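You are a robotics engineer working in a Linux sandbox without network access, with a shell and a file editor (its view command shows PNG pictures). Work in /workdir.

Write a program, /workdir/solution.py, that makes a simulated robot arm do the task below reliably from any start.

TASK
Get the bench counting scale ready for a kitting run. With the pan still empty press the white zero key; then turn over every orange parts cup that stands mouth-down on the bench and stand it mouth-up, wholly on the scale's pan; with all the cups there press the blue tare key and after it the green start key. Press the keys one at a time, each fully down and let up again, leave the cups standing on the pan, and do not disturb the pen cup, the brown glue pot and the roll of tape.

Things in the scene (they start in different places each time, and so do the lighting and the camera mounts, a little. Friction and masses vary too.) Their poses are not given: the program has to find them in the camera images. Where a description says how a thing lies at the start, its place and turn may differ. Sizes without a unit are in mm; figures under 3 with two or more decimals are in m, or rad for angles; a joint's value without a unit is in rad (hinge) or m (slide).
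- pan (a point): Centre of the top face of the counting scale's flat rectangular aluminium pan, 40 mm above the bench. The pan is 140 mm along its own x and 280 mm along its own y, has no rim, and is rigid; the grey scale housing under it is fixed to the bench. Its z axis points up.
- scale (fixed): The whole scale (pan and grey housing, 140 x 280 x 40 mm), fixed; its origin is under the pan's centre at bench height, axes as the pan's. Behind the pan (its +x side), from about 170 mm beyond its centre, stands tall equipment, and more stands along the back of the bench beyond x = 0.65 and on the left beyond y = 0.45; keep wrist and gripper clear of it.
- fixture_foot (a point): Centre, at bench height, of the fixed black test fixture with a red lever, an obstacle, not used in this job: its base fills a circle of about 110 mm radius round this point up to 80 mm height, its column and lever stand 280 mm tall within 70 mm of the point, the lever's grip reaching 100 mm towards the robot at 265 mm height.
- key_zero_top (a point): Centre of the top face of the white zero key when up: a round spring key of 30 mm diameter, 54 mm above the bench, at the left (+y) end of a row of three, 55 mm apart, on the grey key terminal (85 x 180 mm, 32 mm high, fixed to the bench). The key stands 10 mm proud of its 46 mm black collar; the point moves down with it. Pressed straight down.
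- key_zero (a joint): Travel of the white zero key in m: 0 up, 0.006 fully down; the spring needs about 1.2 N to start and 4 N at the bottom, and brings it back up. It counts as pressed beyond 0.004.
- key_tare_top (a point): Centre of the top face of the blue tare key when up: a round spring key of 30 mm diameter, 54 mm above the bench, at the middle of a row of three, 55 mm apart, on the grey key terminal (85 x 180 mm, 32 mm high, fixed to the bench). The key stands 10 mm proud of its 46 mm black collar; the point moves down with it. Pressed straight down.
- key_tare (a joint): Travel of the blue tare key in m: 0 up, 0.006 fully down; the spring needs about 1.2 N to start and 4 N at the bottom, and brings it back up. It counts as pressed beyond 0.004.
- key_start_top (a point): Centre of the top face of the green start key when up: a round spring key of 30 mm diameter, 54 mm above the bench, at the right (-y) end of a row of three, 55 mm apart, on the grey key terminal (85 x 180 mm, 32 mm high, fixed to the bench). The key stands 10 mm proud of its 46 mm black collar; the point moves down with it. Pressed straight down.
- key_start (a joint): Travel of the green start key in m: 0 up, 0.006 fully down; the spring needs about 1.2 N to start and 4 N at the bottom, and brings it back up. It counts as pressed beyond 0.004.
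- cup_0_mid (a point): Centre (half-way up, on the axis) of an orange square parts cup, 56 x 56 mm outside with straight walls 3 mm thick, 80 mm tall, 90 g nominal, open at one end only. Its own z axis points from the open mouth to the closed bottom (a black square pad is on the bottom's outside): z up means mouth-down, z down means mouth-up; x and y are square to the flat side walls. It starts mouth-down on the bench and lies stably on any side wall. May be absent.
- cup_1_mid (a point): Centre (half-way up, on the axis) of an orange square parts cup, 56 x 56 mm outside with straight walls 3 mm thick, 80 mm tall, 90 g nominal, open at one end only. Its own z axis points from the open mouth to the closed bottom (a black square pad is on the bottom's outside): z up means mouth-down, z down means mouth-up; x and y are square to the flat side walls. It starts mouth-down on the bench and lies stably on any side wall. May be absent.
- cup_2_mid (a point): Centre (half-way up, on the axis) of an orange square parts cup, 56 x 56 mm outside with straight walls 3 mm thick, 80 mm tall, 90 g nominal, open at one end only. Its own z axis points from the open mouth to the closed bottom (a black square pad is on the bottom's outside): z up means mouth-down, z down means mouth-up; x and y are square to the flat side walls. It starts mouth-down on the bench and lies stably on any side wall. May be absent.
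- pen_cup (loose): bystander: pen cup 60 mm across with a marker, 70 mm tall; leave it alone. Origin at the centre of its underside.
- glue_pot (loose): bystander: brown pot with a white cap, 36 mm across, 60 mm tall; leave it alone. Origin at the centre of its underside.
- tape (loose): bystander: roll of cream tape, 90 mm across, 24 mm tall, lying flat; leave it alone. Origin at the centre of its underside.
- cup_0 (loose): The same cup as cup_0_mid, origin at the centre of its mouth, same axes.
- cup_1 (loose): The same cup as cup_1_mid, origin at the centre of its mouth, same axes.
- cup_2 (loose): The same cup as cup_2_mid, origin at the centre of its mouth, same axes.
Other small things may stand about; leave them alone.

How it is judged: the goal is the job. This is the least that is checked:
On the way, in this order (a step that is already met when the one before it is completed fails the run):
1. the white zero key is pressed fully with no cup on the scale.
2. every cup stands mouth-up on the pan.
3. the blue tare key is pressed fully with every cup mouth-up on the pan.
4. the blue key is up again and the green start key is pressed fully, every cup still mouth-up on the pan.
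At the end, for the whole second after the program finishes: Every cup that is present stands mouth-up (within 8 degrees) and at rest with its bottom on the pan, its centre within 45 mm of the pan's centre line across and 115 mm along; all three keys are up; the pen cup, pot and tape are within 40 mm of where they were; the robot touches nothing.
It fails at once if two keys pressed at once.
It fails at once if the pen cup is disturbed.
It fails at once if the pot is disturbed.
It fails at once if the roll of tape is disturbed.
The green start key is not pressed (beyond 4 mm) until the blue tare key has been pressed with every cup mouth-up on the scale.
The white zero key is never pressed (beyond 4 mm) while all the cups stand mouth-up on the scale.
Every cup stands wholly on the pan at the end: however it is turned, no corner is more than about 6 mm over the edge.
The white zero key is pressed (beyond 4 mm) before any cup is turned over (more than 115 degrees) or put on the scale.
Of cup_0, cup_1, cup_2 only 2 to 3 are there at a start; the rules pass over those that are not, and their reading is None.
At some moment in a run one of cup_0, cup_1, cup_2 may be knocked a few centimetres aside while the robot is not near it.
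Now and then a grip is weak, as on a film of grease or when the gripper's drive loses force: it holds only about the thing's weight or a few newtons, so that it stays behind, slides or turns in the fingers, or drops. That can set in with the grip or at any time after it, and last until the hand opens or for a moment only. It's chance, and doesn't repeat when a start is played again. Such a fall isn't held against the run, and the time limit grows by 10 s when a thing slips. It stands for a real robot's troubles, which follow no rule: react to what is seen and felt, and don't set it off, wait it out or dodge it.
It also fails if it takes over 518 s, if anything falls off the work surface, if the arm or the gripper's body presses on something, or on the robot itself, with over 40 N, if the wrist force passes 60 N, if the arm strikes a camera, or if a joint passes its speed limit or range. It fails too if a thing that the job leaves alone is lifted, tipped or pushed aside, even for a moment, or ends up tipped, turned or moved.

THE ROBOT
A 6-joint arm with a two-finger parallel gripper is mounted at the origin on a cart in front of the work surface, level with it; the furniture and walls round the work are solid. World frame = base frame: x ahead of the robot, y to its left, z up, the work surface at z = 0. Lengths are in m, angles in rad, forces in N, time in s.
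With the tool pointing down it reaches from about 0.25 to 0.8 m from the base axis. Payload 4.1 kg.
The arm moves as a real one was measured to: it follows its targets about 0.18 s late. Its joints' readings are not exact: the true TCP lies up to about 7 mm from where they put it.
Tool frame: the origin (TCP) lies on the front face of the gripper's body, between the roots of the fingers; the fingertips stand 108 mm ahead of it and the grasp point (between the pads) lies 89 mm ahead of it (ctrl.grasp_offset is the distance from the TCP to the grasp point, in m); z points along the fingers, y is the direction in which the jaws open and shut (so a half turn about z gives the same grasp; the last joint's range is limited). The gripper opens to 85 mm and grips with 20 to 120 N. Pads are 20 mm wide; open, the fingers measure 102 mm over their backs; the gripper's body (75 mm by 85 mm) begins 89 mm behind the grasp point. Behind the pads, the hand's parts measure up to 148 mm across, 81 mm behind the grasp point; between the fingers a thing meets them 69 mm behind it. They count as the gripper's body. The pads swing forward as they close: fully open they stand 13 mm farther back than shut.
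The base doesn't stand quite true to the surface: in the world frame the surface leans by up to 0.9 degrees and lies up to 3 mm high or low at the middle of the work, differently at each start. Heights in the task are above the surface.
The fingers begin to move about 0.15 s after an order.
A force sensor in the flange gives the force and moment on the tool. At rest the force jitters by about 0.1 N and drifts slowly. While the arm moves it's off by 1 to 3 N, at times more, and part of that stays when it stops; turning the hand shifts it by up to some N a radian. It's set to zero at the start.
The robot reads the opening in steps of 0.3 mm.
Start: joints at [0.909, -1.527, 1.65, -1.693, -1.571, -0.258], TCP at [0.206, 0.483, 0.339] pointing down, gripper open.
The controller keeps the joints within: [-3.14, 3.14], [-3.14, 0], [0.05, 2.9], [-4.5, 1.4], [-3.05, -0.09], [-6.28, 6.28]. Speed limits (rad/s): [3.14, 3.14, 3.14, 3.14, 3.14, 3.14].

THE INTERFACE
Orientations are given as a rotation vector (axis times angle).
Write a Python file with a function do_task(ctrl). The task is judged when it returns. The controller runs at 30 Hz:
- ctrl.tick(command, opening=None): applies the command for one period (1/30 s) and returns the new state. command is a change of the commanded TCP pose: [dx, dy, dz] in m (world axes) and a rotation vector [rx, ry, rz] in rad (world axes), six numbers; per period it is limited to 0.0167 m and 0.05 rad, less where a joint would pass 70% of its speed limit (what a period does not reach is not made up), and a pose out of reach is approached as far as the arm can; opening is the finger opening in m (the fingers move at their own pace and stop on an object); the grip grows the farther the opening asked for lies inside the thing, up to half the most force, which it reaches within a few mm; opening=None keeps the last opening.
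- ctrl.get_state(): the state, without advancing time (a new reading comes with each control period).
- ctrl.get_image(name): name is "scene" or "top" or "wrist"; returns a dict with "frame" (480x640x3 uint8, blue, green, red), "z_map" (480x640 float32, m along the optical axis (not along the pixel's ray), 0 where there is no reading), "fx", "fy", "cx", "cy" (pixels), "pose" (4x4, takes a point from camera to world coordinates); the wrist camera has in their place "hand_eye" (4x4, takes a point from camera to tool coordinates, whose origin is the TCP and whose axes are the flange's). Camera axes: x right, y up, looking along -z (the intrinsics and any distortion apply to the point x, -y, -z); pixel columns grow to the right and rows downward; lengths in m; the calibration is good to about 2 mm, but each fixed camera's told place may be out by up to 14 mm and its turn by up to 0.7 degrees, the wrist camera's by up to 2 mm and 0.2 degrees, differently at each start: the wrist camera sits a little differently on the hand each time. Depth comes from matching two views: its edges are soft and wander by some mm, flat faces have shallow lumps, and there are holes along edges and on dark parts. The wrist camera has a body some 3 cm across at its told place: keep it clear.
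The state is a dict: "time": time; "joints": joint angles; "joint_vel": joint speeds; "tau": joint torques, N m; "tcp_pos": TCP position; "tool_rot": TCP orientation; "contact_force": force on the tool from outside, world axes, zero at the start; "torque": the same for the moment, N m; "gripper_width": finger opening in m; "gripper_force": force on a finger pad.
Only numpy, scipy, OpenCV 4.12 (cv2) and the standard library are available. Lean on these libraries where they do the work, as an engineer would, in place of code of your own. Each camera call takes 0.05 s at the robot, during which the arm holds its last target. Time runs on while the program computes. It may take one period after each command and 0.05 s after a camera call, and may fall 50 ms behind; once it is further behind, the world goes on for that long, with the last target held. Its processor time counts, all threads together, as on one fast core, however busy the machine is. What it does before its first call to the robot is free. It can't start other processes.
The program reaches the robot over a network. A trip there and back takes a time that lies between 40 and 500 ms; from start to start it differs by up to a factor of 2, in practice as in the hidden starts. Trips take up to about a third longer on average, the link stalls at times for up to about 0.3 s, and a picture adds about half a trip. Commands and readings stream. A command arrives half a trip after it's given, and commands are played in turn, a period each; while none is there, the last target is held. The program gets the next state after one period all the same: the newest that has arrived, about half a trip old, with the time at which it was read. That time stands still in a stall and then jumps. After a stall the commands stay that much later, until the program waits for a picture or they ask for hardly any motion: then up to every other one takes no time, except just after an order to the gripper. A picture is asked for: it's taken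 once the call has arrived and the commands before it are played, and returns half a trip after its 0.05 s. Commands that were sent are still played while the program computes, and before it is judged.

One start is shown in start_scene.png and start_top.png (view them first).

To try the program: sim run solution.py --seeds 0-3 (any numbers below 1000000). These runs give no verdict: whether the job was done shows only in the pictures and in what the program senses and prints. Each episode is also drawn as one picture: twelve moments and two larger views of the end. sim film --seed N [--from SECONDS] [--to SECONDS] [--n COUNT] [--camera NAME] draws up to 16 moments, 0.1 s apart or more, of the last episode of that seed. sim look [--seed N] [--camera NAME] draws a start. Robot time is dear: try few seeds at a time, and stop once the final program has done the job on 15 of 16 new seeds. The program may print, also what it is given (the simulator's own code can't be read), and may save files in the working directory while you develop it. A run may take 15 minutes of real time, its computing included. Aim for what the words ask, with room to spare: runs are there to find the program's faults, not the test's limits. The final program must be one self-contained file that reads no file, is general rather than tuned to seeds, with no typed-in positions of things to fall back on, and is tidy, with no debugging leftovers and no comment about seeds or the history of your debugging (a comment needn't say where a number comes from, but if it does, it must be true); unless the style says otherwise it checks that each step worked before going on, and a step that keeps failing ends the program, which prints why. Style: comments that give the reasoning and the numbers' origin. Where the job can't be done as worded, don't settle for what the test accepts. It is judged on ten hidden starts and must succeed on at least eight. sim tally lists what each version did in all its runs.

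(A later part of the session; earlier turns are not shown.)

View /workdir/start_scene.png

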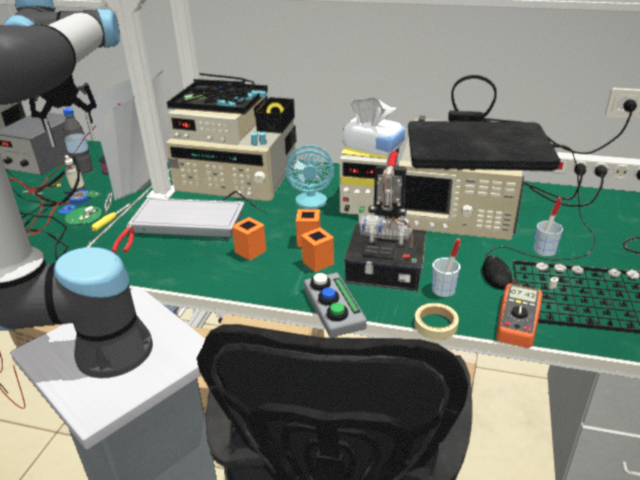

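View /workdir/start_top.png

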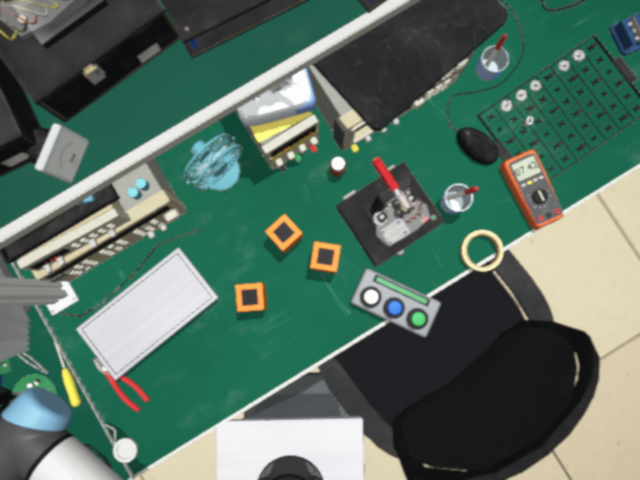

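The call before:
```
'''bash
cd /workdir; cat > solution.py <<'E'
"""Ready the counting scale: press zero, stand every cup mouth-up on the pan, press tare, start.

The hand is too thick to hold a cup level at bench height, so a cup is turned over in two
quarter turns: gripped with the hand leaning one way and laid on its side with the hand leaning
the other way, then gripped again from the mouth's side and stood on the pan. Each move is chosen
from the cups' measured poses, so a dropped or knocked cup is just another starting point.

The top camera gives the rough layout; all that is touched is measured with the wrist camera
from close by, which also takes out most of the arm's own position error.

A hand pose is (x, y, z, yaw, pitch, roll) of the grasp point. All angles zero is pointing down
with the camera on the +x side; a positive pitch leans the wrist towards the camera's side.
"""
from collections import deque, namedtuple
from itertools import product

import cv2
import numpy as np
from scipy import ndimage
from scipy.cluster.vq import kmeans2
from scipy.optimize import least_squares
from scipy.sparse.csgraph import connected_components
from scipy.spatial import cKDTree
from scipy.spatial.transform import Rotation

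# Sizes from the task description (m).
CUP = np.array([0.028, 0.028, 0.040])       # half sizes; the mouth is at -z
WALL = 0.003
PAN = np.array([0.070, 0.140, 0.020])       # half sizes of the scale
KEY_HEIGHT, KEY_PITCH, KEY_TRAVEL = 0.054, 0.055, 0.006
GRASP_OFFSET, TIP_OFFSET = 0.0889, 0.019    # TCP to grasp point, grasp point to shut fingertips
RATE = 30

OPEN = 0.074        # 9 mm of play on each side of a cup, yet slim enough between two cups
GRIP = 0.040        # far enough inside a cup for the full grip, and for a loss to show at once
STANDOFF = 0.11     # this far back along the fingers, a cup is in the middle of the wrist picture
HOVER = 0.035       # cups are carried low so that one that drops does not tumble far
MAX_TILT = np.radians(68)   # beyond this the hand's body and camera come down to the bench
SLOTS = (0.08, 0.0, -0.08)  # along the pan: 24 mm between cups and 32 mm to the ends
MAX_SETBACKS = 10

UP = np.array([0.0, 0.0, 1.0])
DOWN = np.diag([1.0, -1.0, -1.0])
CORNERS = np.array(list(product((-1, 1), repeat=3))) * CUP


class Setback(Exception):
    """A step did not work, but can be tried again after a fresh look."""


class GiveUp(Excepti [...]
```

    # A slice 4 mm each way holds the tops, but neither the collars nor a key that is down.
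    tops = (view.solid & (np.abs(view.points[..., 2] - rough[2]) < 0.004)
            & (np.linalg.norm(view.points - rough, axis=-1) < KEY_PITCH + 0.025))
    keys = {}
    for name, colour, distance in (("zero", view.grey, KEY_PITCH), ("tare", view.blue, 0),
                                   ("start", view.green, KEY_PITCH)):
        for blob in view.blobs(morph(tops & colour, cv2.MORPH_CLOSE, 5), 100):
            p = view.points[blob & tops]
            centre, radius = cv2.minEnclosingCircle(p[:, :2].astype(np.float32))
            if abs(radius - 0.015) < 0.005 and abs(np.linalg.norm(centre - rough[:2]) - distance) < 0.008:
                keys[name] = np.r_[centre, np.median(p[:, 2])]
                break
    if len(keys) < 3 or np.linalg.norm((keys["zero"] + keys["start"]) / 2 - keys["tare"]) > 0.005:
        return None
    return keys


def orange_spots(view, bench):
    """Places within reach where the top camera sees orange at the height of a cup."""
    h = height(bench, view.points)
    mask = view.orange & (view.depth > 0) & (h > 0.045) & (h < 0.14)
    spots = [np.median(view.points[b & mask], 0) for b in view.blobs(morph(mask, cv2.MORPH_CLOSE, 3), 150)]
    return [s for s in spots if 0.22 < np.hypot(*s[:2]) < 0.75]


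def cup_faces():
    """Centres, half sizes and normals of a cup's five outer and five inner faces."""
    normals = np.array([[1, 0, 0], [-1, 0, 0], [0, 1, 0], [0, -1, 0], [0, 0, 1.0]])
    flat = 1 - np.abs(normals)
    return (np.vstack([normals * CUP, normals * HOLLOW + HOLLOW_CENTRE]),
            np.vstack([flat * CUP, flat * HOLLOW]), np.vstack([normals, -normals]))


HOLLOW, HOLLOW_CENTRE = CUP - [WALL, WALL, WALL / 2], np.array([0, 0, -WALL / 2])
FACE_CENTRE, FACE_HALF, FACE_NORMAL = cup_faces()
END_FOR_END = transform(DOWN, np.zeros(3))
# score: m2 of the picture that bear the pose out; sure: whether it shows which end is the mouth
Sighting = namedtuple("Sighting", "cup score sure")


def compare(view, cup):
    """Casts rays at a cup in this pose and compares depth and colour with the picture.

    Returns the areas (m2) that agree, that disagree, and of the whole outline; the rest of the
    outline is hidden or out of the picture.
    """
    outline = view.project(to_world(cup, CORNERS))
    low, high = outline.min(0), outline.max(0)
    pixels = np.rint(low + (high - low) * (np.indices((28, 28)).reshape(2, -1).T + 0.5) / 28).astype(int)
    eye, rays = to_local(cup, view.pose[:3, 3]), view.rays(pixels) @ cup[:3, :3] + 1e-9
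    enter = ((-np.sign(rays) * CUP - eye) / rays).max(1)
    hit = enter < ((np.sign(rays) * CUP - eye) / rays).min(1)
    spot = eye + rays * enter[:, None]
    off_axis = np.abs(spot[:, :2]).max(1)
    mouth = (spot[:, 2] < 1e-6 - CUP[2]) & (off_axis < HOLLOW[0])
    pad = (spot[:, 2] > CUP[2] - 1e-6) & (off_axis < 0.0165)    # the black pad measures 33 mm
    expected = np.where(mouth, ((np.sign(rays) * HOLLOW + HOLLOW_CENTRE - eye) / rays).min(1), enter)
    inside = np.clip(pixels, 0, np.array(view.depth.shape[::-1]) - 1)
    depth, orange = view.depth[inside[:, 1], inside[:, 0]], view.orange[inside[:, 1], inside[:, 0]]
    seen = hit & (inside == pixels).all(1) & (depth > enter - 0.008)
    agree = seen & (np.abs(depth - expected) < 0.006) & (orange != pad)
    cell = np.prod(high - low) / len(pixels) * (to_local(view.pose, cup[:3, 3])[2] / view.focal[0]) ** 2
    return agree.sum() * cell, (seen & ~agree).sum() * cell, hit.sum() * cell


def score(view, cup):
    agree, disagree, _ = compare(view, cup)
    return agree - disagree


def cup_guesses(points, axis):
    """Cups with a face square to the axis, pushed into each corner of the points' bounding box."""
    u = np.cross(axis, np.eye(3)[np.abs(axis).argmin()])
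    u /= np.linalg.norm(u)
    turns = Rotation.from_rotvec(np.outer(np.radians(np.arange(0, 90, 3)), axis)).as_matrix()
    frames = turns @ np.c_[u, np.cross(axis, u), axis]
    local = points @ frames
    low, high = np.percentile(local, [1, 99], axis=1)
    # At the right turn the points hug the box's sides.
    best = np.minimum(local - low[:, None], high[:, None] - local)[..., :2].min(-1).mean(1).argmin()
    frame, low, high = frames[best], low[best], high[best]
    for k in range(3):
        half = np.roll(CUP, k)
        options = [[(a + b) / 2] if abs(b - a - 2 * h) < 0.01 else [a + h - 0.001, (a + b) / 2, b - h + 0.001]
                   for a, b, h in zip(low, high, half)]
        for centre in product(*options):
            cup = transform(np.roll(frame, -k, axis=1), frame @ centre)
            yield cup
            yield cup @ END_FOR_END


def refine_cup(view, cup, points, edge):
    """Fits the faces turned to the camera to the points, with the colour edge inside the outline.

    The depth edges are soft; the colour edge is what fixes the cup sideways.
    """
    metres = -to_local(view.pose, cup[:3, 3])[2] / view.focal[0]

    def moved(x):
        return cup @ transform(cv2.Rodrigues(x[3:] / CUP[2])[0], x[:3])

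    def residuals(x):
        T = moved(x)
        facing = ((to_local(T, view.pose[:3, 3]) - FACE_CENTRE) * FACE_NORMAL).sum(1) > 0
        d = np.maximum(np.abs(to_local(T, points)[:, None] - FACE_CENTRE[facing]) - FACE_HALF[facing], 0)
        corners = view.project(to_world(T, CORNERS))
        hull = corners[cv2.convexHull(corners.astype(np.float32), returnPoints=False)[:, 0]]
        normals = (np.roll(hull, -1, 0) - hull)[:, ::-1] * [1, -1]
        normals /= np.linalg.norm(normals, axis=1, keepdims=True)
        outside = (edge @ normals.T - (hull * normals).sum(1)).max(1) + 1
        # The last, weak term leaves alone what the picture does not show.
        return np.r_[np.sqrt((d * d).sum(-1).min(1)), np.maximum(outside, 0) * metres, 0.05 * x]

    fit = least_squares(residuals, np.zeros(6), loss="cauchy", f_scale=0.0015, x_scale=0.003,
                        max_nfev=15, ftol=1e-3, gtol=None)
    return moved(fit.x)


def thinned(array, count):
    return array[np.linspace(0, len(array) - 1, min(count, len(array))).astype(int)]


def find_cups(view, bench, axis=UP, region=None):
    """The cups in a wrist picture that have a face roughly square to the axis.

    That is the vertical for cups at rest and the jaws' direction for one in the hand. The region,
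    a centre and a radius, limits the search.
    """
    core = morph(view.orange, cv2.MORPH_ERODE, 5) & view.solid
    rows, cols = np.nonzero(core[::2, ::2])
    points, pixels = view.points[2 * rows, 2 * cols], 2 * np.c_[cols, rows]
    if len(points) < 50:
        return []
    edge = np.argwhere(view.orange & ~morph(view.orange, cv2.MORPH_ERODE, 3))[:, ::-1]
    gap, owner = cKDTree(pixels).query(edge)
    edge, owner = edge[gap < 10], owner[gap < 10]
    left = (height(bench, points) < 0.25) & (np.hypot(points[:, 0], points[:, 1]) < 0.8)
    if region is not None:
        left &= np.linalg.norm(points - region[0], axis=1) < region[1]

    def possible(cup):
        return height(bench, lowest(cup)) > -0.012

    found = []
    while left.sum() >= 50:
        # The largest clump of orange that is not explained yet
        cells, cell_of = np.unique(np.rint(points[left] / 0.005), axis=0, return_inverse=True)
        tree = cKDTree(cells)
        labels = connected_components(tree.sparse_distance_matrix(tree, 2.1))[1]
        largest = labels == np.bincount(labels).argmax()
        if largest.sum() < 40:                      # 1000 mm2, a third of a cup's end
            break
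        clump = np.zeros(len(points), bool)
        clump[left] = largest[cell_of.ravel()]
        sample = thinned(points[clump], 400)
        parts = [sample]
        if np.linalg.norm(sample - sample.mean(0), axis=1).max() > 0.065:     # cups that touch
            for k in (2, 3):
                part_of = kmeans2(sample, k, minit="++", seed=0)[1]
                parts += [sample[part_of == i] for i in range(k) if (part_of == i).sum() > 20]
        guesses = [g for part in parts for g in cup_guesses(part, axis) if possible(g)]
        guesses.sort(key=lambda g: -score(view, g))
        fits = []
        for cup in guesses[:3]:
            for reach in (0.012, 0.004):
                own = clump & (box_distance(cup, CUP, points) < reach)
                if own.any():
                    cup = refine_cup(view, cup, thinned(points[own], 250), thinned(edge[own[owner]], 150))
            fits += [cup, cup @ END_FOR_END]
            agree, disagree, whole = compare(view, cup)
            if agree > 0.6 * whole and disagree < 0.1 * agree:
                break
        cup = max(fits, key=lambda f: score(view, f), default=None)
        if cup is not None and possible(cup):
            agree, disagree, whole = compare(view, cup)
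            apart = all(np.linalg.norm(s.cup[:3, 3] - cup[:3, 3]) > 0.045 for s in found)
            if agree > 0.4 * whole and disagree < 0.3 * agree and apart:
                sure = agree - disagree - score(view, cup @ END_FOR_END) > 1.5e-4
                found.append(Sighting(cup, agree - disagree, sure))
                left &= box_distance(cup, CUP, points) > 0.005
                continue
        left &= ~clump
    return found


def relabelled(sighting, before):
    """The sighted cup with its look-alike faces named as they were before."""
    options = [sighting.cup @ transform(Rotation.from_euler("z", k * np.pi / 2).as_matrix(), np.zeros(3))
               for k in range(4)]
    if not sighting.sure:
        options += [cup @ END_FOR_END for cup in options]
    return max(options, key=lambda cup: np.sum(cup[:3, :3] * before[:3, :3]))


# --------------------------------------------------------------------------------- obstacles

class World:
    """What the robot must stay clear of: bench, scale, cups, and a distance map of the rest."""

    CELL, ORIGIN, SHAPE = 0.006, np.array([0.0, -0.55, 0.0]), (142, 200, 120)
    # Corners, edge middles and face middles of a carried cup
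    CUP_POINTS = np.array([p for p in product((-1, 0, 1), repeat=3) if any(p)]) * CUP

    def __init__(self, bench, pan, key, points):
        self.bench, self.pan, self.cups = bench, pan, []
        points = points[box_distance(pan, PAN, points) > 0.012]
        index = np.rint((points - self.ORIGIN) / self.CELL).astype(int)
        index = index[((index >= 0) & (index < self.SHAPE)).all(1)]
        x, y, z = np.ix_(*[o + self.CELL * np.arange(n) for o, n in zip(self.ORIGIN, self.SHAPE)])
        # Things are taken as solid down to the bench, except for the shelf overhead: all that is
        # above 0.5 m, with 6 cm for its unseen underside.
        level = index[:, 2] * self.CELL
        top, ceiling = np.full(self.SHAPE[:2], -1.0), np.full(self.SHAPE[:2], np.inf)
        np.maximum.at(top, tuple(index[level < 0.5, :2].T), level[level < 0.5])
        np.minimum.at(ceiling, tuple(index[level >= 0.5, :2].T), level[level >= 0.5] - 0.06)
        solid = (z <= top[..., None]) | (z >= ceiling[..., None])
        # The equipment on the left, beyond y = 0.45, rises out of the top camera's view. The hand
        # starts in front of it, at x below 0.3.
        solid |= (y > 0.45) & (x > 0.36)
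        # The fixture's thin lever hardly shows in depth, so its described bounds are added.
        foot = self.fixture_foot(top, key)
        if foot is not None:
            r = np.hypot(x - foot[0], y - foot[1])
            solid |= (z < 0.28) & ((r < 0.07) | ((r < 0.1) & (z > 0.245)))
        self.distance = (ndimage.distance_transform_edt(~solid).astype(np.float32) - 0.4) * self.CELL

    def fixture_foot(self, top, key):
        """Middle of the tall thing of the fixture's size that is nearest to the keys."""
        labels, count = ndimage.label(ndimage.binary_opening(ndimage.binary_closing(top > 0.063)))
        feet = []
        for i in range(1, count + 1):
            xy = np.argwhere(labels == i) * self.CELL + self.ORIGIN[:2]
            if top[labels == i].max() > 0.15 and 0.012 < len(xy) * self.CELL ** 2 < 0.045:
                feet.append(xy.mean(0))
        return min(feet, key=lambda f: np.linalg.norm(f - key[:2]), default=None)

    def gaps(self, points, ignore):
        """Distances to what cups stand on, and to everything else."""
        support = np.minimum(height(self.bench, points),
                             box_distance(self.pan, PAN + [0.004, 0.004, 0], points))
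        other = ndimage.map_coordinates(self.distance, np.moveaxis((points - self.ORIGIN) / self.CELL, -1, 0),
                                        order=1, mode="nearest")
        for i, cup in enumerate(self.cups):
            if i != ignore:
                other = np.minimum(other, box_distance(cup, CUP, points))
        return support, other

    def clearance(self, poses, opening, ignore=None, held=None, landing=False):
        """Room to spare at each pose (m), negative if it collides or is out of reach.

        ignore is the number of the cup being handled and held its pose in the hand; when landing
        it may meet the bench or the pan.
        """
        T, (_, ok, links) = hand_frame(poses), posture(poses)

        def placed(local):
            return local @ T[:, :3, :3].transpose(0, 2, 1) + T[:, None, :3, 3]

        def along(name, count):
            a, b, _ = links[name]
            return np.linspace(a, b, count, axis=1)

        fingers, body = hand_spheres(opening)
        finger_points, body_points = placed(fingers[:, :3]), placed(body[:, :3])
        support, other = self.gaps(finger_points, ignore)
        # Heights are known best, so a millimetre over a support counts as four.
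        gaps = [4 * (support - fingers[:, 3]), other - fingers[:, 3],
                np.minimum(*self.gaps(body_points, ignore)) - body[:, 3]]
        for name, count in (("fore", 9), ("wrist1", 4), ("wrist2", 3), ("wrist3", 3)):
            gaps.append(np.minimum(*self.gaps(along(name, count), ignore)) - links[name][2] - 0.02)
        if held is not None:
            support, other = self.gaps(placed(to_world(held, self.CUP_POINTS)), ignore)
            gaps += [other - 0.005] if landing else [other - 0.005, support - 0.005]
        # The robot against itself
        hand = np.concatenate([finger_points[:, ::8], body_points], 1)
        for name in ("base", "upper", "fore"):
            a, b, radius = links[name]
            gaps.append(segment_distance(hand, a, b) - np.r_[[0.05] * 4, body[:, 3]] - radius)
            if name != "fore":
                gaps.append(segment_distance(along("wrist2", 3), a, b) - 0.06 - radius)
        a, b, radius = links["wrist1"]
        gaps.append(segment_distance(body_points[:, -1:], a, b) - body[-1, 3] - radius)
        return np.where(ok, np.concatenate(gaps, 1).min(1), -1.0)


def tightness(clearance):
    """Cost of little room: it has faded at about 4 cm."""
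    return np.where(clearance > 0, 4 * np.exp(-np.maximum(clearance, 0) / 0.012), np.inf)


def tilt_cost(tilt):
    """Least in sum when a quarter turn is shared evenly between gripping and setting down."""
    return np.where(np.abs(tilt) < MAX_TILT, 0.2 * (np.abs(tilt) / (np.pi / 4)) ** 4, np.inf)


def travel_cost(start, poses):
    return (2 * np.linalg.norm(poses[..., :3] - start[:3], axis=-1)
            + 0.15 * np.abs(wrap(poses[..., 3] - start[3])))


# ------------------------------------------------------------------------------------ motion

def trajectory(waypoints, speed):
    """One pose a period through the waypoints, with the corners rounded and soft ends.

    Turning is kept to 4 rad/s per m/s and the joints to 1.3 rad/s, well inside the controller's
    limits, so that it plays every command in full.
    """
    path = np.vstack([np.linspace(a, b, 12, endpoint=False) for a, b in zip(waypoints, waypoints[1:])]
                     + [waypoints[-1]])
    step = np.diff(path, axis=0)
    joint_step = np.abs(np.diff(posture(path).joints, axis=0)).max(1)
    dt = np.max([np.linalg.norm(step[:, :3], axis=1) / speed,
                 np.linalg.norm(step[:, 3:], axis=1) / min(4 * speed, 1.1), joint_step / 1.3], axis=0)
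    t = np.r_[0, np.cumsum(dt + 1e-6)]
    ticks = np.arange(-6, t[-1] * RATE + 7) / RATE
    poses = np.column_stack([np.interp(ticks, t, column) for column in path.T])
    for _ in range(2):
        poses = ndimage.uniform_filter1d(poses, 7, axis=0, mode="nearest")
    return poses


class Arm:
    """Streams poses to the controller and watches the late-arriving readings."""

    def __init__(self, ctrl):
        self.ctrl, self.state = ctrl, ctrl.get_state()
        self.pose = hand_pose(self.measured())
        self.opening = self.state["gripper_width"]
        self.history = deque(maxlen=45)

    def measured(self):
        rot = Rotation.from_rotvec(self.state["tool_rot"]).as_matrix()
        return transform(rot, self.state["tcp_pos"] + GRASP_OFFSET * rot[:, 2])

    def tick(self, pose, opening=None):
        a, b = hand_frame(self.pose), hand_frame(pose)
        shift = b[:3, 3] - a[:3, 3] - GRASP_OFFSET * (b[:3, 2] - a[:3, 2])
        turn = Rotation.from_matrix(b[:3, :3] @ a[:3, :3].T).as_rotvec()
        self.state = self.ctrl.tick(np.r_[shift, turn], opening)
        self.pose = pose

    def holds_cup(self):
        return self.opening == GRIP and self.state["gripper_width"] > 2 * CUP[0] - 0.006

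    def settle(self):
        """Waits until the readings show the arm at rest at the commanded pose."""
        target = hand_frame(self.pose)
        for _ in range(3 * RATE):
            self.tick(self.pose)
            error = self.measured() - target
            if (np.abs(error[:3, 3]).max() < 0.0003 and np.abs(error[:3, :3]).max() < 0.001
                    and np.abs(self.state["joint_vel"]).max() < 0.015):
                return

    def force(self):
        readings = []
        for _ in range(5):
            self.tick(self.pose)
            readings.append(self.state["contact_force"])
        return np.mean(readings, 0)

    def follow(self, poses, guarded=True):
        """Plays a trajectory; stops if the cup is lost, and backs off from an unplanned touch."""
        before, carrying = self.state["contact_force"], self.holds_cup()
        self.history.append(self.pose)
        for pose in poses:
            self.tick(pose)
            self.history.append(pose)
            if carrying and not self.holds_cup():
                raise Setback("the cup slipped out of the fingers")
            # Moving and turning alone shift the reading by some 5 N.
            if guarded and np.linalg.norm(self.state["contact_force"] - before) > 15:
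                self.follow(trajectory(list(self.history)[::-4] + [self.history[0]], 0.2), False)
                raise Setback("the hand touched something")

    def move(self, *poses, speed, guarded=True):
        waypoints = [self.pose] + [nearest_turn(p, self.pose) for p in poses]
        self.follow(trajectory(waypoints, speed), guarded)

    def creep_down(self, distance, zero, force):
        """Goes down until the surface pushes back with this force; tells whether it did.

        Against something rigid the arm builds up about 25 N per mm, and readings can be a second
        old. So the command never leads the last reading by more than 0.8 mm, which bounds the
        force to some 20 N whatever the link does.
        """
        end = self.pose[2] - distance
        for _ in range(15 * RATE):
            if self.state["contact_force"][2] - zero[2] > force:
                return True
            z = self.measured()[2, 3]
            if z < end:
                break
            self.tick(raised(self.pose, np.clip(z - 0.0008 - self.pose[2], -0.0001, 0)))
        return False

    def set_opening(self, opening, wait=True):
        """Orders an opening and waits until the fingers are there, or have stopped on something."""
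        start = last = self.state["gripper_width"]
        since = self.state["time"]
        self.opening = opening
        self.tick(self.pose, opening)
        for _ in range(4 * RATE if wait else 0):
            width, now = self.state["gripper_width"], self.state["time"]
            if abs(width - last) > 0.0004:
                last, since = width, now
            if abs(width - opening) < 0.0015 or (abs(width - start) > 0.003 and now - since > 0.3):
                return
            self.tick(self.pose)

    def look(self):
        self.settle()
        image = self.ctrl.get_image("wrist")
        tool = self.measured() @ transform(np.eye(3), -GRASP_OFFSET * UP)
        return View(image, tool @ image["hand_eye"])

    def look_from_top(self):
        image = self.ctrl.get_image("top")
        return View(image, image["pose"])


# ----------------------------------------------------------------------------------- the job

# The ways to set a cup down, best first, each with the elevations its mouth may then have
GOALS = {"mouth-up on the pan": (np.pi / 2,), "on its side": (0.0, np.pi), "mouth-down": (-np.pi / 2,)}
ON_PAN, ON_SIDE, MOUTH_DOWN = GOALS
Placing = namedtuple("Placing", "cost goal centre yaw")     # centre: the cup's; yaw: the hand's


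def landing_pitch(held, goal):
    """The smallest pitch of the hand that points the held cup's mouth as the goal asks."""
    elevation = np.arctan2(held[2, 2], -held[0, 2])
    return min((wrap(elevation - e) for e in GOALS[goal]), key=abs)


def landing_poses(held, goal, centres, yaws):
    poses = np.c_[centres, yaws, np.full(len(yaws), landing_pitch(held, goal)), np.zeros(len(yaws))]
    poses[:, :3] -= hand_frame(poses)[:, :3, :3] @ held[:3, 3]
    return poses


def landing_pose(held, placing):
    return landing_poses(held, placing.goal, [placing.centre], [placing.yaw])[0]


def grasps(cup):
    """Hand frames that pinch two side walls, with a cost for being off centre or out of level."""
    frames, costs = [], []
    for jaw in (cup[:3, 0], -cup[:3, 0], cup[:3, 1], -cup[:3, 1]):
        if abs(jaw[2]) > 0.72:
            continue
        steepest = jaw * jaw[2] - UP
        steepest /= np.linalg.norm(steepest)
        for lean in np.radians([0, 15, -15, 25, -25, 35, -35, 45, -45, 55, -55, 63, -63]):
            z = np.cos(lean) * steepest + np.sin(lean) * np.cross(jaw, steepest)
            x = np.cross(jaw, z)
            # A grip through the middle is best, as gravity has no lever to turn the cup there;
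            # the others are for cups that lie close to something.
            for back, aside in ((0, 0), (0.012, 0), (0.028, 0), (0.008, 0.018), (0.008, -0.018)):
                frames.append(transform(np.c_[x, jaw, z], cup[:3, 3] - back * z + aside * x))
                costs.append(100 * np.hypot(back, aside) + 2 * abs(jaw[2]))
    return np.array(frames), np.array(costs)


class Job:
    def __init__(self, ctrl):
        self.arm = Arm(ctrl)
        self.setbacks = 0
        self.count = 0          # cups in this run
        self.handled = None     # number of the cup in or at the hand
        self.held = None        # its pose in the hand

    def say(self, text):
        print(f"{self.arm.state['time']:6.1f} s  {text}")

    def note(self, setback):
        self.say(f"setback: {setback}")
        self.setbacks += 1
        if self.setbacks > MAX_SETBACKS:
            raise GiveUp(f"too many setbacks, the last being: {setback}")

    def retry(self, step, *args):
        for _ in range(3):
            try:
                return step(*args)
            except Setback as setback:
                self.note(setback)
                reason = setback
        raise GiveUp(f"three times over, {reason}")

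    # ---- getting about

    def go(self, goal):
        """Moves to the pose by the quickest of a set of simple routes that is clear."""
        arm, start = self.arm, self.arm.pose
        opening = 2 * CUP[0] if self.held is not None else max(arm.opening, arm.state["gripper_width"])

        def clearance(poses):
            return self.world.clearance(poses, opening, self.handled, self.held)

        routes = []
        for turns in (-1, 0, 1):
            end = nearest_turn(goal, start) + [0, 0, 0, 2 * np.pi * turns, 0, 0]
            if abs(posture(end[None]).joints[0, 5]) > 4.8 or abs(end[3] - start[3]) > 2 * np.pi:
                continue
            routes.append([start, end])
            for z in max(start[2], end[2]) + np.array([0, 0.025, 0.05, 0.08, 0.12, 0.17, 0.23]):
                a, b = raised(start, z - start[2]), raised(end, z - end[2])
                routes.append([start, a, b, end])
                # With the hand upright on the way, the wrist does not swing wide as it turns.
                upright = [(a + (b - a) * f) * [1, 1, 1, 1, 0, 0] for f in (0.25, 0.75)]
                routes.append([start, a, *upright, b, end])
                # The room is widest 0.4 m from the base, between the robot and the equipment.
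                middle = (a + b) / 2 * [1, 1, 1, 1, 0, 0]
                middle[:2] *= 0.4 / np.hypot(*middle[:2])
                routes.append([start, a, middle, b, end])
        paths = sorted((trajectory(r, 0.3 if self.held is None else 0.2) for r in routes), key=len)
        at_ends = clearance(np.array([start, goal])).min()
        best, most = None, min(0, at_ends - 0.002)
        for path in paths:
            room = clearance(path[::2]).min()
            if room > most:
                best, most = path, room
            if most > min(0.015, at_ends - 0.002):
                break
        if best is None:
            raise Setback("there is no clear route")
        arm.follow(best)

    def look_at(self, spot, distance):
        """A picture with the spot mid-way in the part that the fingers leave free.

        The picture's width lies along the pan, the way the work is spread out, if there is room.
        """
        pan_yaw = np.arctan2(self.world.pan[1, 0], self.world.pan[0, 0])
        options = np.array(list(product((0, -0.5, 0.5, -1, 1, -1.6, 1.6, np.pi),
                                        (0, -0.15, -0.3, -0.5, 0.2, 0.4), (0, 0.05, 0.1))))
        turn, pitch, nearer = options.T
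        poses = np.c_[np.tile(spot, (len(options), 1)), pan_yaw + turn, pitch, 0 * turn]
        # The camera is 66 mm to the side of the grasp point and 170 mm behind it.
        poses[:, :3] -= 0.066 * hand_frame(poses)[:, :3, 0]
        poses = backed(poses, (distance - nearer - 0.17)[:, None])
        cost = tightness(self.world.clearance(poses, 0.085)) + np.abs(turn) + 2 * np.abs(pitch) + 10 * nearer
        if not np.isfinite(cost.min()):
            raise Setback("there is no room to look")
        self.go(poses[cost.argmin()])
        return self.arm.look()

    # ---- seeing

    def survey(self):
        """Finds scale, keys and cups and maps the obstacles."""
        top = self.arm.look_from_top()
        top_bench = fit_bench([top])
        rough_pan, rough_key = find_pan(top, top_bench, 0.012), find_blue_key(top, top_bench)
        spots = orange_spots(top, top_bench)
        if rough_pan is None or rough_key is None or not spots:
            raise GiveUp("the top camera does not show the scale, the keys and a cup")
        far = top.points[top.solid]
        far[:, 2] = height(top_bench, far)
        far = far[far[:, 2] > 0.02]
        for a, b, radius in posture(self.arm.pose[None]).links.values():        # the robot itself
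            far = far[segment_distance(far[None], a, b)[0] > radius + 0.1]
        far = far[np.linalg.norm(far - backed(self.arm.pose, 0.1)[:3], axis=1) > 0.17]
        self.world = World(np.zeros(3), rough_pan, rough_key, far)

        def sight(what, spot, distance, find):
            view = self.look_at(spot, distance)
            result = find(view, fit_bench([view]))
            if result is None:
                raise Setback(f"the wrist camera does not show the {what}")
            views.append(view)
            return result

        views = []
        pan = self.retry(sight, "pan", rough_pan[:3, 3], 0.42, lambda v, b: find_pan(v, b, 0.005))
        self.world.bench = fit_bench(views)
        cups = self.sight_cups(spots, views)
        self.keys = self.retry(sight, "keys", rough_key, 0.33, find_keys)
        self.count = len(cups)
        bench = fit_bench(views)

        # Shifted onto what the wrist camera saw, the top camera's picture is good to a few mm.
        shift = (pan[:3, 3] + self.keys["tare"] - rough_pan[:3, 3] - rough_key) / 2 * [1, 1, 0]
        far += shift
        near = np.vstack([v.points[v.solid & ~morph((v.depth > 0) & (v.depth < 0.2), cv2.MORPH_DILATE, 15)
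                                   & ~morph(v.orange, cv2.MORPH_DILATE, 9)][::2] for v in views])
        near = near[(height(bench, near) > 0.01) & (np.hypot(near[:, 0], near[:, 1]) > 0.25)]
        for cup in cups:
            near = near[box_distance(cup, CUP, near) > 0.012]
            far = far[box_distance(cup, CUP, far) > 0.035]
        for spot in spots:      # in case a cup was knocked aside between the pictures
            far = far[(np.linalg.norm((far - shift - spot)[:, :2], axis=1) > 0.055) | (far[:, 2] > 0.1)]
        self.world = World(bench, pan, self.keys["tare"], np.vstack([near, far]))
        self.world.cups = cups

        # Places to turn cups: bare bench, well away from its edge and from all that lies on it
        bare = top.green | morph(ndimage.binary_fill_holes(top.orange), cv2.MORPH_DILATE, 9)
        room = ndimage.distance_transform_edt(morph(bare, cv2.MORPH_CLOSE, 3))[::10, ::10]
        room = room * top.depth[::10, ::10] / top.focal[0]
        places = top.points[::10, ::10] + shift
        keep = (room > 0.06) & (np.hypot(places[..., 0], places[..., 1]) < 0.68) & top.solid[::10, ::10]
        keep &= height(top_bench, places) < 0.1
        self.places, self.place_room = places[keep], room[keep]
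        self.places[:, 2] -= height(bench, self.places)
        self.say(f"found the scale, the keys and {self.count} cups")

    def sight_cups(self, spots, views=None):
        """The cups at or about these spots: one picture of them all, then one of each spot missed."""
        found = []
        middle = (np.min(spots, 0) + np.max(spots, 0)) / 2
        for i, spot in enumerate([middle] + spots):
            if len(found) == self.count > 0:
                break
            if i and any(np.linalg.norm((s.cup[:3, 3] - spot)[:2]) < 0.035 for s in found):
                continue
            try:
                view = self.look_at(np.r_[spot[:2], 0.05], 0.43)
            except Setback as setback:
                self.note(setback)
                continue
            if views is not None:
                views.append(view)
            for new in find_cups(view, self.world.bench):
                same = [s for s in found if np.linalg.norm(s.cup[:3, 3] - new.cup[:3, 3]) < 0.045]
                if all((new.sure, new.score) > (s.sure, s.score) for s in same):
                    found = [s for s in found if not any(s is old for old in same)] + [new]
        cups = []
        for s in found:
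            before = min(self.world.cups, key=lambda c: np.linalg.norm(c[:3, 3] - s.cup[:3, 3]), default=s.cup)
            cups.append(relabelled(s, before))
        return cups

    def review(self):
        """Finds all the cups anew: where they were, or else wherever the top camera sees orange."""
        cups = self.sight_cups([cup[:3, 3] for cup in self.world.cups])
        if len(cups) < self.count:
            self.look_at(self.keys["start"], 0.36)      # over the keys the arm hides nothing
            top = self.arm.look_from_top()
            cups = self.sight_cups(orange_spots(top, fit_bench([top])) + [cup[:3, 3] for cup in cups])
        if len(cups) < self.count:
            raise Setback(f"only {len(cups)} of {self.count} cups can be found")
        self.world.cups, self.count = cups, len(cups)

    def is_done(self, cup):
        """Mouth-up within 5 degrees, down on the pan, every corner at least 4 mm inside its edge."""
        corners = to_local(self.world.pan, to_world(cup, CORNERS))
        return (cup[2, 2] < -np.cos(np.radians(5)) and abs(corners[:, 2].min() - PAN[2]) < 0.01
                and (np.abs(corners[:, :2]) < PAN[:2] - 0.004).all())

    def check_held(self):
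        """Measures the cup in the hand; returns how far it has slid and its height over what is below."""
        view = self.arm.look()
        if not self.arm.holds_cup():
            raise Setback("the cup slipped out of the fingers")
        hand = self.arm.measured()
        found = [s for s in find_cups(view, self.world.bench, hand[:3, 1], (hand[:3, 3], 0.11))
                 if abs(to_local(hand, s.cup[:3, 3])[1]) < 0.01]
        if not found:
            raise Setback("the cup in the hand cannot be made out")
        cup = relabelled(found[0], hand @ self.held)
        held = np.linalg.inv(hand) @ cup
        slid = np.linalg.norm(to_world(held, CORNERS) - to_world(self.held, CORNERS), axis=1).max()
        self.held, self.world.cups[self.handled] = held, cup

        # Cup and surface are taken from one picture, so errors of arm and camera mount cancel.
        p = view.points[::3, ::3]
        near = view.solid[::3, ::3] & (np.linalg.norm((p - cup[:3, 3])[..., :2], axis=-1) < 0.12)
        h = height(self.world.bench, p)
        on_bench = near & view.green[::3, ::3] & (np.abs(h) < 0.01)
        on_pan = (near & view.grey[::3, ::3] & (np.abs(h - 2 * PAN[2]) < 0.01)
                  & (np.abs(to_local(self.world.pan, p)[..., :2]) < PAN[:2] - 0.01).all(-1))
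        over_pan = (np.abs(to_local(self.world.pan, to_world(cup, CORNERS))[:, :2]) < PAN[:2]).all(1).any()
        surface, nominal = (on_pan, 2 * PAN[2]) if over_pan else (on_bench, 0.0)
        level = np.median(h[surface]) if surface.sum() > 30 else nominal
        return slid, height(self.world.bench, to_world(cup, CORNERS)).min() - level

    # ---- choosing

    def best_placing(self, index, held, goal, start):
        """The best place and hand yaw to set the held cup down as the goal asks, or None."""
        world, pitch = self.world, landing_pitch(held, goal)
        if abs(pitch) >= MAX_TILT:
            return None
        pan_yaw = np.arctan2(world.pan[1, 0], world.pan[0, 0])
        if goal == ON_PAN:
            # The slots in turn from the far end; other places only if a stray cup is in the way
            spare = list(product((-0.018, 0, 0.018), np.linspace(-0.09, 0.09, 7)))
            xy = np.array([(0, y) for y in SLOTS] + spare)
            centres = to_world(world.pan, np.c_[xy, np.full(len(xy), PAN[2] + CUP[2])])
            costs = np.r_[0, 5, 2.5, np.full(len(spare), 8.0)]
            turns = np.radians(np.arange(0, 360, 15))
            turn_costs = 1.5 * np.abs(np.sin(2 * turns))      # square to the pan they take least room
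        else:
            centres = self.places + UP * (CUP[0] if goal == ON_SIDE else CUP[2])
            costs = 12 * np.maximum(0.12 - self.place_room, 0) + 3 * np.linalg.norm(centres - start[:3], axis=1)
            for i, cup in enumerate(world.cups):
                if i != index:
                    costs += tightness(box_distance(cup, CUP, centres) - 0.05)
            chosen = np.argsort(costs)[:90:2]
            centres, costs = centres[chosen], costs[chosen]
            turns = np.radians(np.arange(0, 360, 22.5))
            turn_costs = 0 * turns
        centres, yaws = np.repeat(centres, len(turns), 0), np.tile(pan_yaw + turns, len(costs))
        poses = landing_poses(held, goal, centres, yaws)
        cost = np.add.outer(costs, turn_costs).ravel() + tilt_cost(pitch) + travel_cost(start, poses)
        room = world.clearance(poses, OPEN, index, held, landing=True)
        live = np.flatnonzero(np.isfinite(cost + tightness(room)))
        live = live[np.argsort((cost + tightness(room))[live])[:200]]
        if not len(live):
            return None
        poses, centres, yaws, cost = poses[live], centres[live], yaws[live], cost[live]
        cost += tightness(np.minimum.reduce([room[live], world.clearance(backed(poses, 0.07), OPEN, index),
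                                             world.clearance(raised(poses, HOVER), OPEN, index, held)]))
        if goal != ON_PAN:
            # There must be room for the next grip as well: from the mouth's side if the cup lies.
            mouth = -hand_frame(poses)[:, :3, :3] @ held[:3, 2]
            towards = np.arctan2(mouth[:, 1], mouth[:, 0]) if goal == ON_SIDE else yaws
            rooms = []
            for turn, lean in ((0, np.pi / 4), (np.pi, -np.pi / 4)):
                grip = np.c_[centres, towards + turn, np.full(len(live), lean), np.zeros(len(live))]
                rooms.append(np.minimum(world.clearance(grip, OPEN, index),
                                        world.clearance(backed(grip, STANDOFF), OPEN, index)))
            cost += tightness(np.maximum(*rooms))
        i = cost.argmin()
        return Placing(cost[i], goal, centres[i], yaws[i]) if np.isfinite(cost[i]) else None

    def grip_room(self, index, poses):
        return np.minimum.reduce([self.world.clearance(p, OPEN, index) for p in
                                  (poses, backed(poses, STANDOFF / 2), backed(poses, STANDOFF), raised(poses, HOVER))])

    def choose(self, todo):
        """The cup, the grip (in the cup's frame) and the goal that bring the job on most safely."""
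        options = []
        for index in todo:
            cup = self.world.cups[index]
            frames, costs = grasps(cup)
            poses = hand_pose(frames)
            costs += (tightness(self.grip_room(index, poses)) + tilt_cost(np.arccos(np.clip(-frames[:, 2, 2], -1, 1)))
                      + travel_cost(self.arm.pose, poses))
            options += [(cost, index, pose, np.linalg.inv(frame) @ cup)
                        for cost, pose, frame in zip(costs, poses, frames) if np.isfinite(cost)]
        for goal in GOALS:
            ranked = sorted(((o[0] + tilt_cost(landing_pitch(o[3], goal)), i) for i, o in enumerate(options)))
            plans = []
            for rank, i in ranked[:25]:
                if not np.isfinite(rank) or len(plans) == 4:
                    break
                cost, index, pose, held = options[i]
                placing = self.best_placing(index, held, goal, pose)
                if placing:
                    plans.append((cost + placing.cost, index, held, goal))
            if plans:
                return min(plans, key=lambda plan: plan[0])[1:]
        raise Setback("no cup can be gripped with room to spare")

    # ---- handling cups

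    def pick(self, index, held):
        """Grips and lifts the cup; False if the close look shows that the grip must be chosen anew."""
        arm, cups = self.arm, self.world.cups
        planned = hand_pose(cups[index] @ np.linalg.inv(held))
        arm.set_opening(OPEN, wait=False)
        self.go(backed(planned, STANDOFF))
        unseen = set(range(len(cups)))
        sightings = find_cups(arm.look(), self.world.bench)
        pairs = sorted((np.linalg.norm(s.cup[:3, 3] - cups[i][:3, 3]), i, k)
                       for i in unseen for k, s in enumerate(sightings))
        used = set()
        for distance, i, k in pairs:
            if distance < 0.08 and i in unseen and k not in used:
                cups[i] = relabelled(sightings[k], cups[i])
                unseen.remove(i)
                used.add(k)
        if index in unseen:
            raise Setback("the cup is not where it was")
        pose = nearest_turn(hand_pose(cups[index] @ np.linalg.inv(held)), planned)
        change = np.abs(pose - planned)
        if change[:3].max() > 0.02 or change[3:].max() > 0.2 or self.grip_room(index, pose[None])[0] < -0.002:
            return False
        self.handled = index
        arm.move(backed(pose, STANDOFF - 0.015), pose, speed=0.08)
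        arm.settle()
        arm.set_opening(GRIP)
        if not arm.holds_cup() or arm.state["gripper_width"] > 2 * CUP[0] + 0.004:
            raise Setback("the fingers did not close on the cup's walls")
        self.held = held
        self.check_held()       # closing has centred the cup
        arm.move(raised(arm.pose, HOVER), speed=0.1)
        slid, gap = self.check_held()
        if slid > 0.006:
            self.lower(min(gap, HOVER))
            raise Setback(f"the cup slid {1000 * slid:.0f} mm as it was lifted")
        return True

    def place(self, goal):
        """Carries the cup, and sets it down by the pose that it really has in the hand."""
        arm, placing = self.arm, None
        for _ in range(4):
            for option in [goal] + list(GOALS):
                placing = placing or self.best_placing(self.handled, self.held, option, arm.pose)
            if not placing:
                break
            self.go(raised(landing_pose(self.held, placing), HOVER))
            slid, gap = self.check_held()
            if slid < 0.004:
                self.lower(gap)
                return placing.goal
            self.say(f"the cup has slid {1000 * slid:.0f} mm in the fingers")
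            placing = None
        raise Setback("there is no way to set the cup down properly")

    def lower(self, gap):
        """Lowers the cup by this gap, the last part by feel after one more look."""
        arm = self.arm
        if gap > 0.016:
            arm.move(raised(arm.pose, 0.012 - gap), speed=0.05)
            _, gap = self.check_held()
        zero = arm.force()
        if gap > 0.002:
            arm.move(raised(arm.pose, 0.002 - gap), speed=0.02)
            arm.settle()
        touched = arm.creep_down(0.005, zero, 2.5)
        self.world.cups[self.handled] = arm.measured() @ self.held
        if not touched:
            self.say("no touch felt on setting down")

    def let_go(self):
        """Opens and draws back, along the fingers if there is room for that, or else upwards."""
        arm, self.held = self.arm, None
        arm.set_opening(OPEN)
        exits = np.array([backed(arm.pose, 0.075), raised(arm.pose, 0.075)])
        room = self.world.clearance(exits, OPEN, self.handled)
        self.handled = None
        arm.move(exits[0 if room[0] > min(0, room[1]) else 1], speed=0.12, guarded=False)

    def recover(self):
        """Frees the hand after a setback; a cup still in it is first brought down to the surface."""
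        if self.handled is None:
            return
        if self.held is not None:
            cup = self.world.cups[self.handled] = self.arm.measured() @ self.held
            gap = self.world.gaps(to_world(cup, World.CUP_POINTS), self.handled)[0].min()
            if self.arm.holds_cup() and gap > 0.006:
                self.arm.settle()
                self.arm.creep_down(gap, self.arm.force(), 2.5)
        self.let_go()

    def load_cups(self, seen):
        """Works until a look at all the cups shows them in place; tells whether any had to be moved.

        seen says that the cups have just been looked at.
        """
        moved, fresh, replans = False, seen, 0
        for _ in range(40):
            try:
                if not seen:
                    self.review()
                    seen = fresh = True
                todo = [i for i, cup in enumerate(self.world.cups) if not self.is_done(cup)]
                if not todo and fresh:
                    return moved
                if not todo:
                    seen = False
                    continue
                moved, fresh = True, False
                index, held, goal = self.choose(todo)
                if not self.pick(index, held):
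                    replans += 1
                    self.say("the cup lies otherwise than thought")
                    if replans % 3 == 0:
                        raise Setback("the cup's pose is not confirmed from close by")
                    continue
                goal = self.place(goal)
                self.let_go()
                self.say(f"set a cup down {goal}")
                seen = goal != ON_PAN       # on the bench it is checked by the look before the next grip
            except Setback as setback:
                self.note(setback)
                self.recover()
                seen = False
        raise GiveUp("the cups keep ending up out of place")

    # ---- keys

    def press(self, name):
        """Presses a key to its stop with the shut fingertips and sees it come up again."""
        arm = self.arm
        yaw, pitch = np.array(list(product(np.radians(np.arange(0, 360, 15)), (0, -0.12, 0.12, -0.24, 0.24)))).T
        poses = np.c_[np.tile(self.keys[name], (len(yaw), 1)), yaw, pitch, 0 * yaw]
        # If the hand leans away from the fixture, the lower edge of the 20 mm tips meets the key.
        poses = raised(backed(poses, TIP_OFFSET), 0)
        poses[:, 2] += 0.01 * np.abs(np.sin(pitch))
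        # From higher up and a little behind, the fingers hide none of the keys.
        lookouts = raised(poses, 0.09)
        lookouts[:, :3] -= 0.05 * hand_frame(poses)[:, :3, 0]
        room = np.minimum.reduce([self.world.clearance(p, 0) for p in
                                  (raised(poses, 0.035), raised(poses, 0.06), lookouts)])
        row = self.keys["zero"] - self.keys["start"]
        across = np.abs(np.cos(yaw - np.arctan2(row[1], row[0])))      # the row along the picture's width
        cost = tightness(room) + 4 * np.abs(pitch) + 2 * across + travel_cost(arm.pose, poses)
        if not np.isfinite(cost.min()):
            raise Setback(f"there is no room over the {name} key")
        pose, lookout = poses[cost.argmin()], lookouts[cost.argmin()]
        arm.set_opening(0.0, wait=False)
        self.go(lookout)
        arm.set_opening(0.0)
        keys = find_keys(arm.look(), self.world.bench)
        if keys is None:
            raise Setback("the three keys are not seen up")
        pose[:3] += keys[name] - self.keys[name]
        arm.move(raised(pose, 0.04), raised(pose, 0.006), speed=0.1)
        arm.settle()
        zero = arm.force()
        # The first 2.5 mm are safely within the travel; the stop is then found by feel, at twice
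        # the 4 N that the spring gives at the bottom.
        arm.move(raised(pose, -0.0025), speed=0.015)
        arm.settle()
        spring = arm.force()[2] - zero[2]
        stopped = arm.creep_down(KEY_TRAVEL + 0.001, zero, 8.0)
        arm.force()
        depth = pose[2] - arm.measured()[2, 3]
        arm.move(raised(pose, 0.04), lookout, speed=0.12, guarded=False)
        if not stopped or abs(depth - KEY_TRAVEL) > 0.003:
            raise Setback(f"the {name} key did not go down to its stop ({1000 * depth:.1f} mm)")
        if find_keys(arm.look(), self.world.bench) is None:
            raise Setback(f"the {name} key is not seen up again")
        self.say(f"pressed {name}: {spring:.1f} N on the way, stop at {1000 * depth:.1f} mm")

    def run(self):
        self.survey()
        self.retry(self.press, "zero")
        self.load_cups(seen=False)
        # The tare holds only if no cup has been knocked off meanwhile.
        for _ in range(3):
            self.retry(self.press, "tare")
            if not self.load_cups(seen=False):
                break
        else:
            raise GiveUp("the cups do not stay on the pan")
        self.retry(self.press, "start")
        self.load_cups(seen=False)
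        self.say("done: the cups stand mouth-up on the pan, zero, tare and start are pressed")


def do_task(ctrl):
    job = Job(ctrl)
    try:
        job.run()
    except (GiveUp, Setback) as reason:
        job.say(f"stopped: {reason}")
E
cat > t2.py <<'E'
import pickle,time,cv2,numpy as np
from solution import *
np.set_printoptions(precision=4,suppress=True,linewidth=150)
f,p,l=pickle.load(open('d/ex1.pkl','rb'))
err=[]
for B,s in l[::50]:
    R=Rotation.from_rotvec(s['tool_rot']).as_matrix();T=transform(R,s['tcp_pos']+GRASP_OFFSET*R[:,2])
    err.append(abs(posture(hand_pose(T)[None]).joints[0]-s['joints']).max())
print('ik',max(err))
top=View(f['top'],f['top']['pose']);b=fit_bench([top]);print(b,find_pan(top,b,.012),find_blue_key(top,b),orange_spots(top,b))
b=np.array([-.004,.013,0.0004])
for im in p:
    s=im['s'];T=transform(Rotation.from_rotvec(s['tool_rot']).as_matrix(),s['tcp_pos'])
    t=time.time();v=View(im,T@im['hand_eye']);t1=time.time();c=find_cups(v,b);t2=time.time()
    pan=find_pan(v,b,.005)
    print('--',round(t1-t,2),round(t2-t1,2),None if pan is None else (pan[:3,3],pan[:2,0]),find_keys(v,b))
    for x in c:print(x.cup[:3,3],x.cup[:3,2],round(np.degrees(np.arctan2(x.cup[1,0],x.cup[0,0]))%90,1),x.sure,np.array(compare(v,x.cup))*1e3)
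E
OMP_NUM_THREADS=1 python3 t2.py
```

```text
ik 0.00011690176628187388
[0.0077 0.0159 0.0064] [[ 0.8891 -0.4577  0.      0.4171]
 [ 0.4577  0.8891  0.      0.2806]
 [ 0.      0.      1.      0.0302]
 [ 0.      0.      0.      1.    ]] [ 0.4049 -0.2187  0.054 ] [array([0.4734, 0.0558, 0.0833]), array([ 0.5757, -0.0585,  0.0783]), array([ 0.4516, -0.0409,  0.0793])]
-- 0.04 0.29 (array([0.3989, 0.2758, 0.0188]), array([0.885 , 0.4656])) None
[0.4541 0.0636 0.0364] [ 0.0099 -0.0087  0.9999] 20.0 True [5.9601 0.6237 6.7917]
-- 0.04 0.27 (array([0.4008, 0.2771, 0.0202]), array([0.8866, 0.4626])) None
[0.4555 0.0668 0.0373] [ 0.0077 -0.0074  0.9999] 20.1 True [3.2985 0.4206 3.9073]
[ 0.5643 -0.0526  0.035 ] [-0.0004 -0.0198  0.9998] 52.7 True [4.9353 0.5498 5.8303]
[ 0.4415 -0.0357  0.0357] [-0.0021 -0.0272  0.9996] 63.7 True [3.9807 0.6872 4.9167]
-- 0.02 0.32 None {'zero': array([ 0.4244, -0.1692,  0.048 ]), 'tare': array([ 0.3925, -0.2149,  0.0471]), 'start': array([ 0.3625, -0.2613,  0.0465])}
[0.4582 0.0685 0.0381] [ 0.0021 -0.0186  0.9998] 20.0 True [6.5061 0.7263 7.4594]
[ 0.4446 -0.0333  0.0365] [ 0.002  -0.0121  0.9999] 65.0 True [4.7282 0.5671 5.4371]
-- 0.02 0.21 None {'zero': array([ 0.4235, -0.1683,  0.0483]), 'tare': array([ 0.3928, -0.2148,  0.0477]), 'start': array([ 0.3628, -0.2603,  0.0468])}
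[ 0.5661 -0.0495  0.0363] [ 0.0073 -0.0165  0.9998] 51.9 True [5.6835 0.3673 7.7133]
-- 0.02 0.56 None None
[ 0.4414 -0.0377  0.0351] [-0.0038 -0.0028  1.    ] 65.4 True [5.8585 0.5134 6.622 ]
[ 0.5633 -0.0544  0.0345] [ 0.0022 -0.0153  0.9999] 52.6 True [5.4819 0.7179 6.5152]
-- 0.02 0.1 None None
[0.4548 0.0669 0.037 ] [ 0.0015 -0.0177  0.9998] 20.1 True [3.7944 0.2456 4.3568]
[ 0.4404 -0.0355  0.0358] [ 0.0132 -0.019   0.9997] 63.8 True [4.4906 0.3917 6.1554]
-- 0.03 0.17 (array([0.3986, 0.2863, 0.0225]), array([0.8868, 0.4621])) None
[ 0.4423 -0.0338  0.0389] [ 0.0018 -0.013   0.9999] 64.0 True [4.2468 0.1978 6.7658]
-- 0.02 0.06 (array([0.3991, 0.2764, 0.0199]), array([0.8859, 0.4638])) None
[0.4538 0.0642 0.0375] [ 0.0024 -0.0108  0.9999] 20.0 True [6.6755 0.3392 8.0167]
-- 0.02 0.06 (array([0.3987, 0.2768, 0.0199]), array([0.8863, 0.4631])) None
[0.4539 0.0639 0.0373] [-0.     -0.0169  0.9999] 19.7 True [6.9476 0.4663 7.989 ]
-- 0.02 0.06 (array([0.3995, 0.2772, 0.0199]), array([0.8887, 0.4586])) None
[0.4538 0.0639 0.0373] [ 0.0025 -0.0198  0.9998] 20.3 True [6.8575 0.601  8.0595]
-- 0.02 0.1 (array([0.4022, 0.278 , 0.0202]), array([0.886 , 0.4637])) None
```

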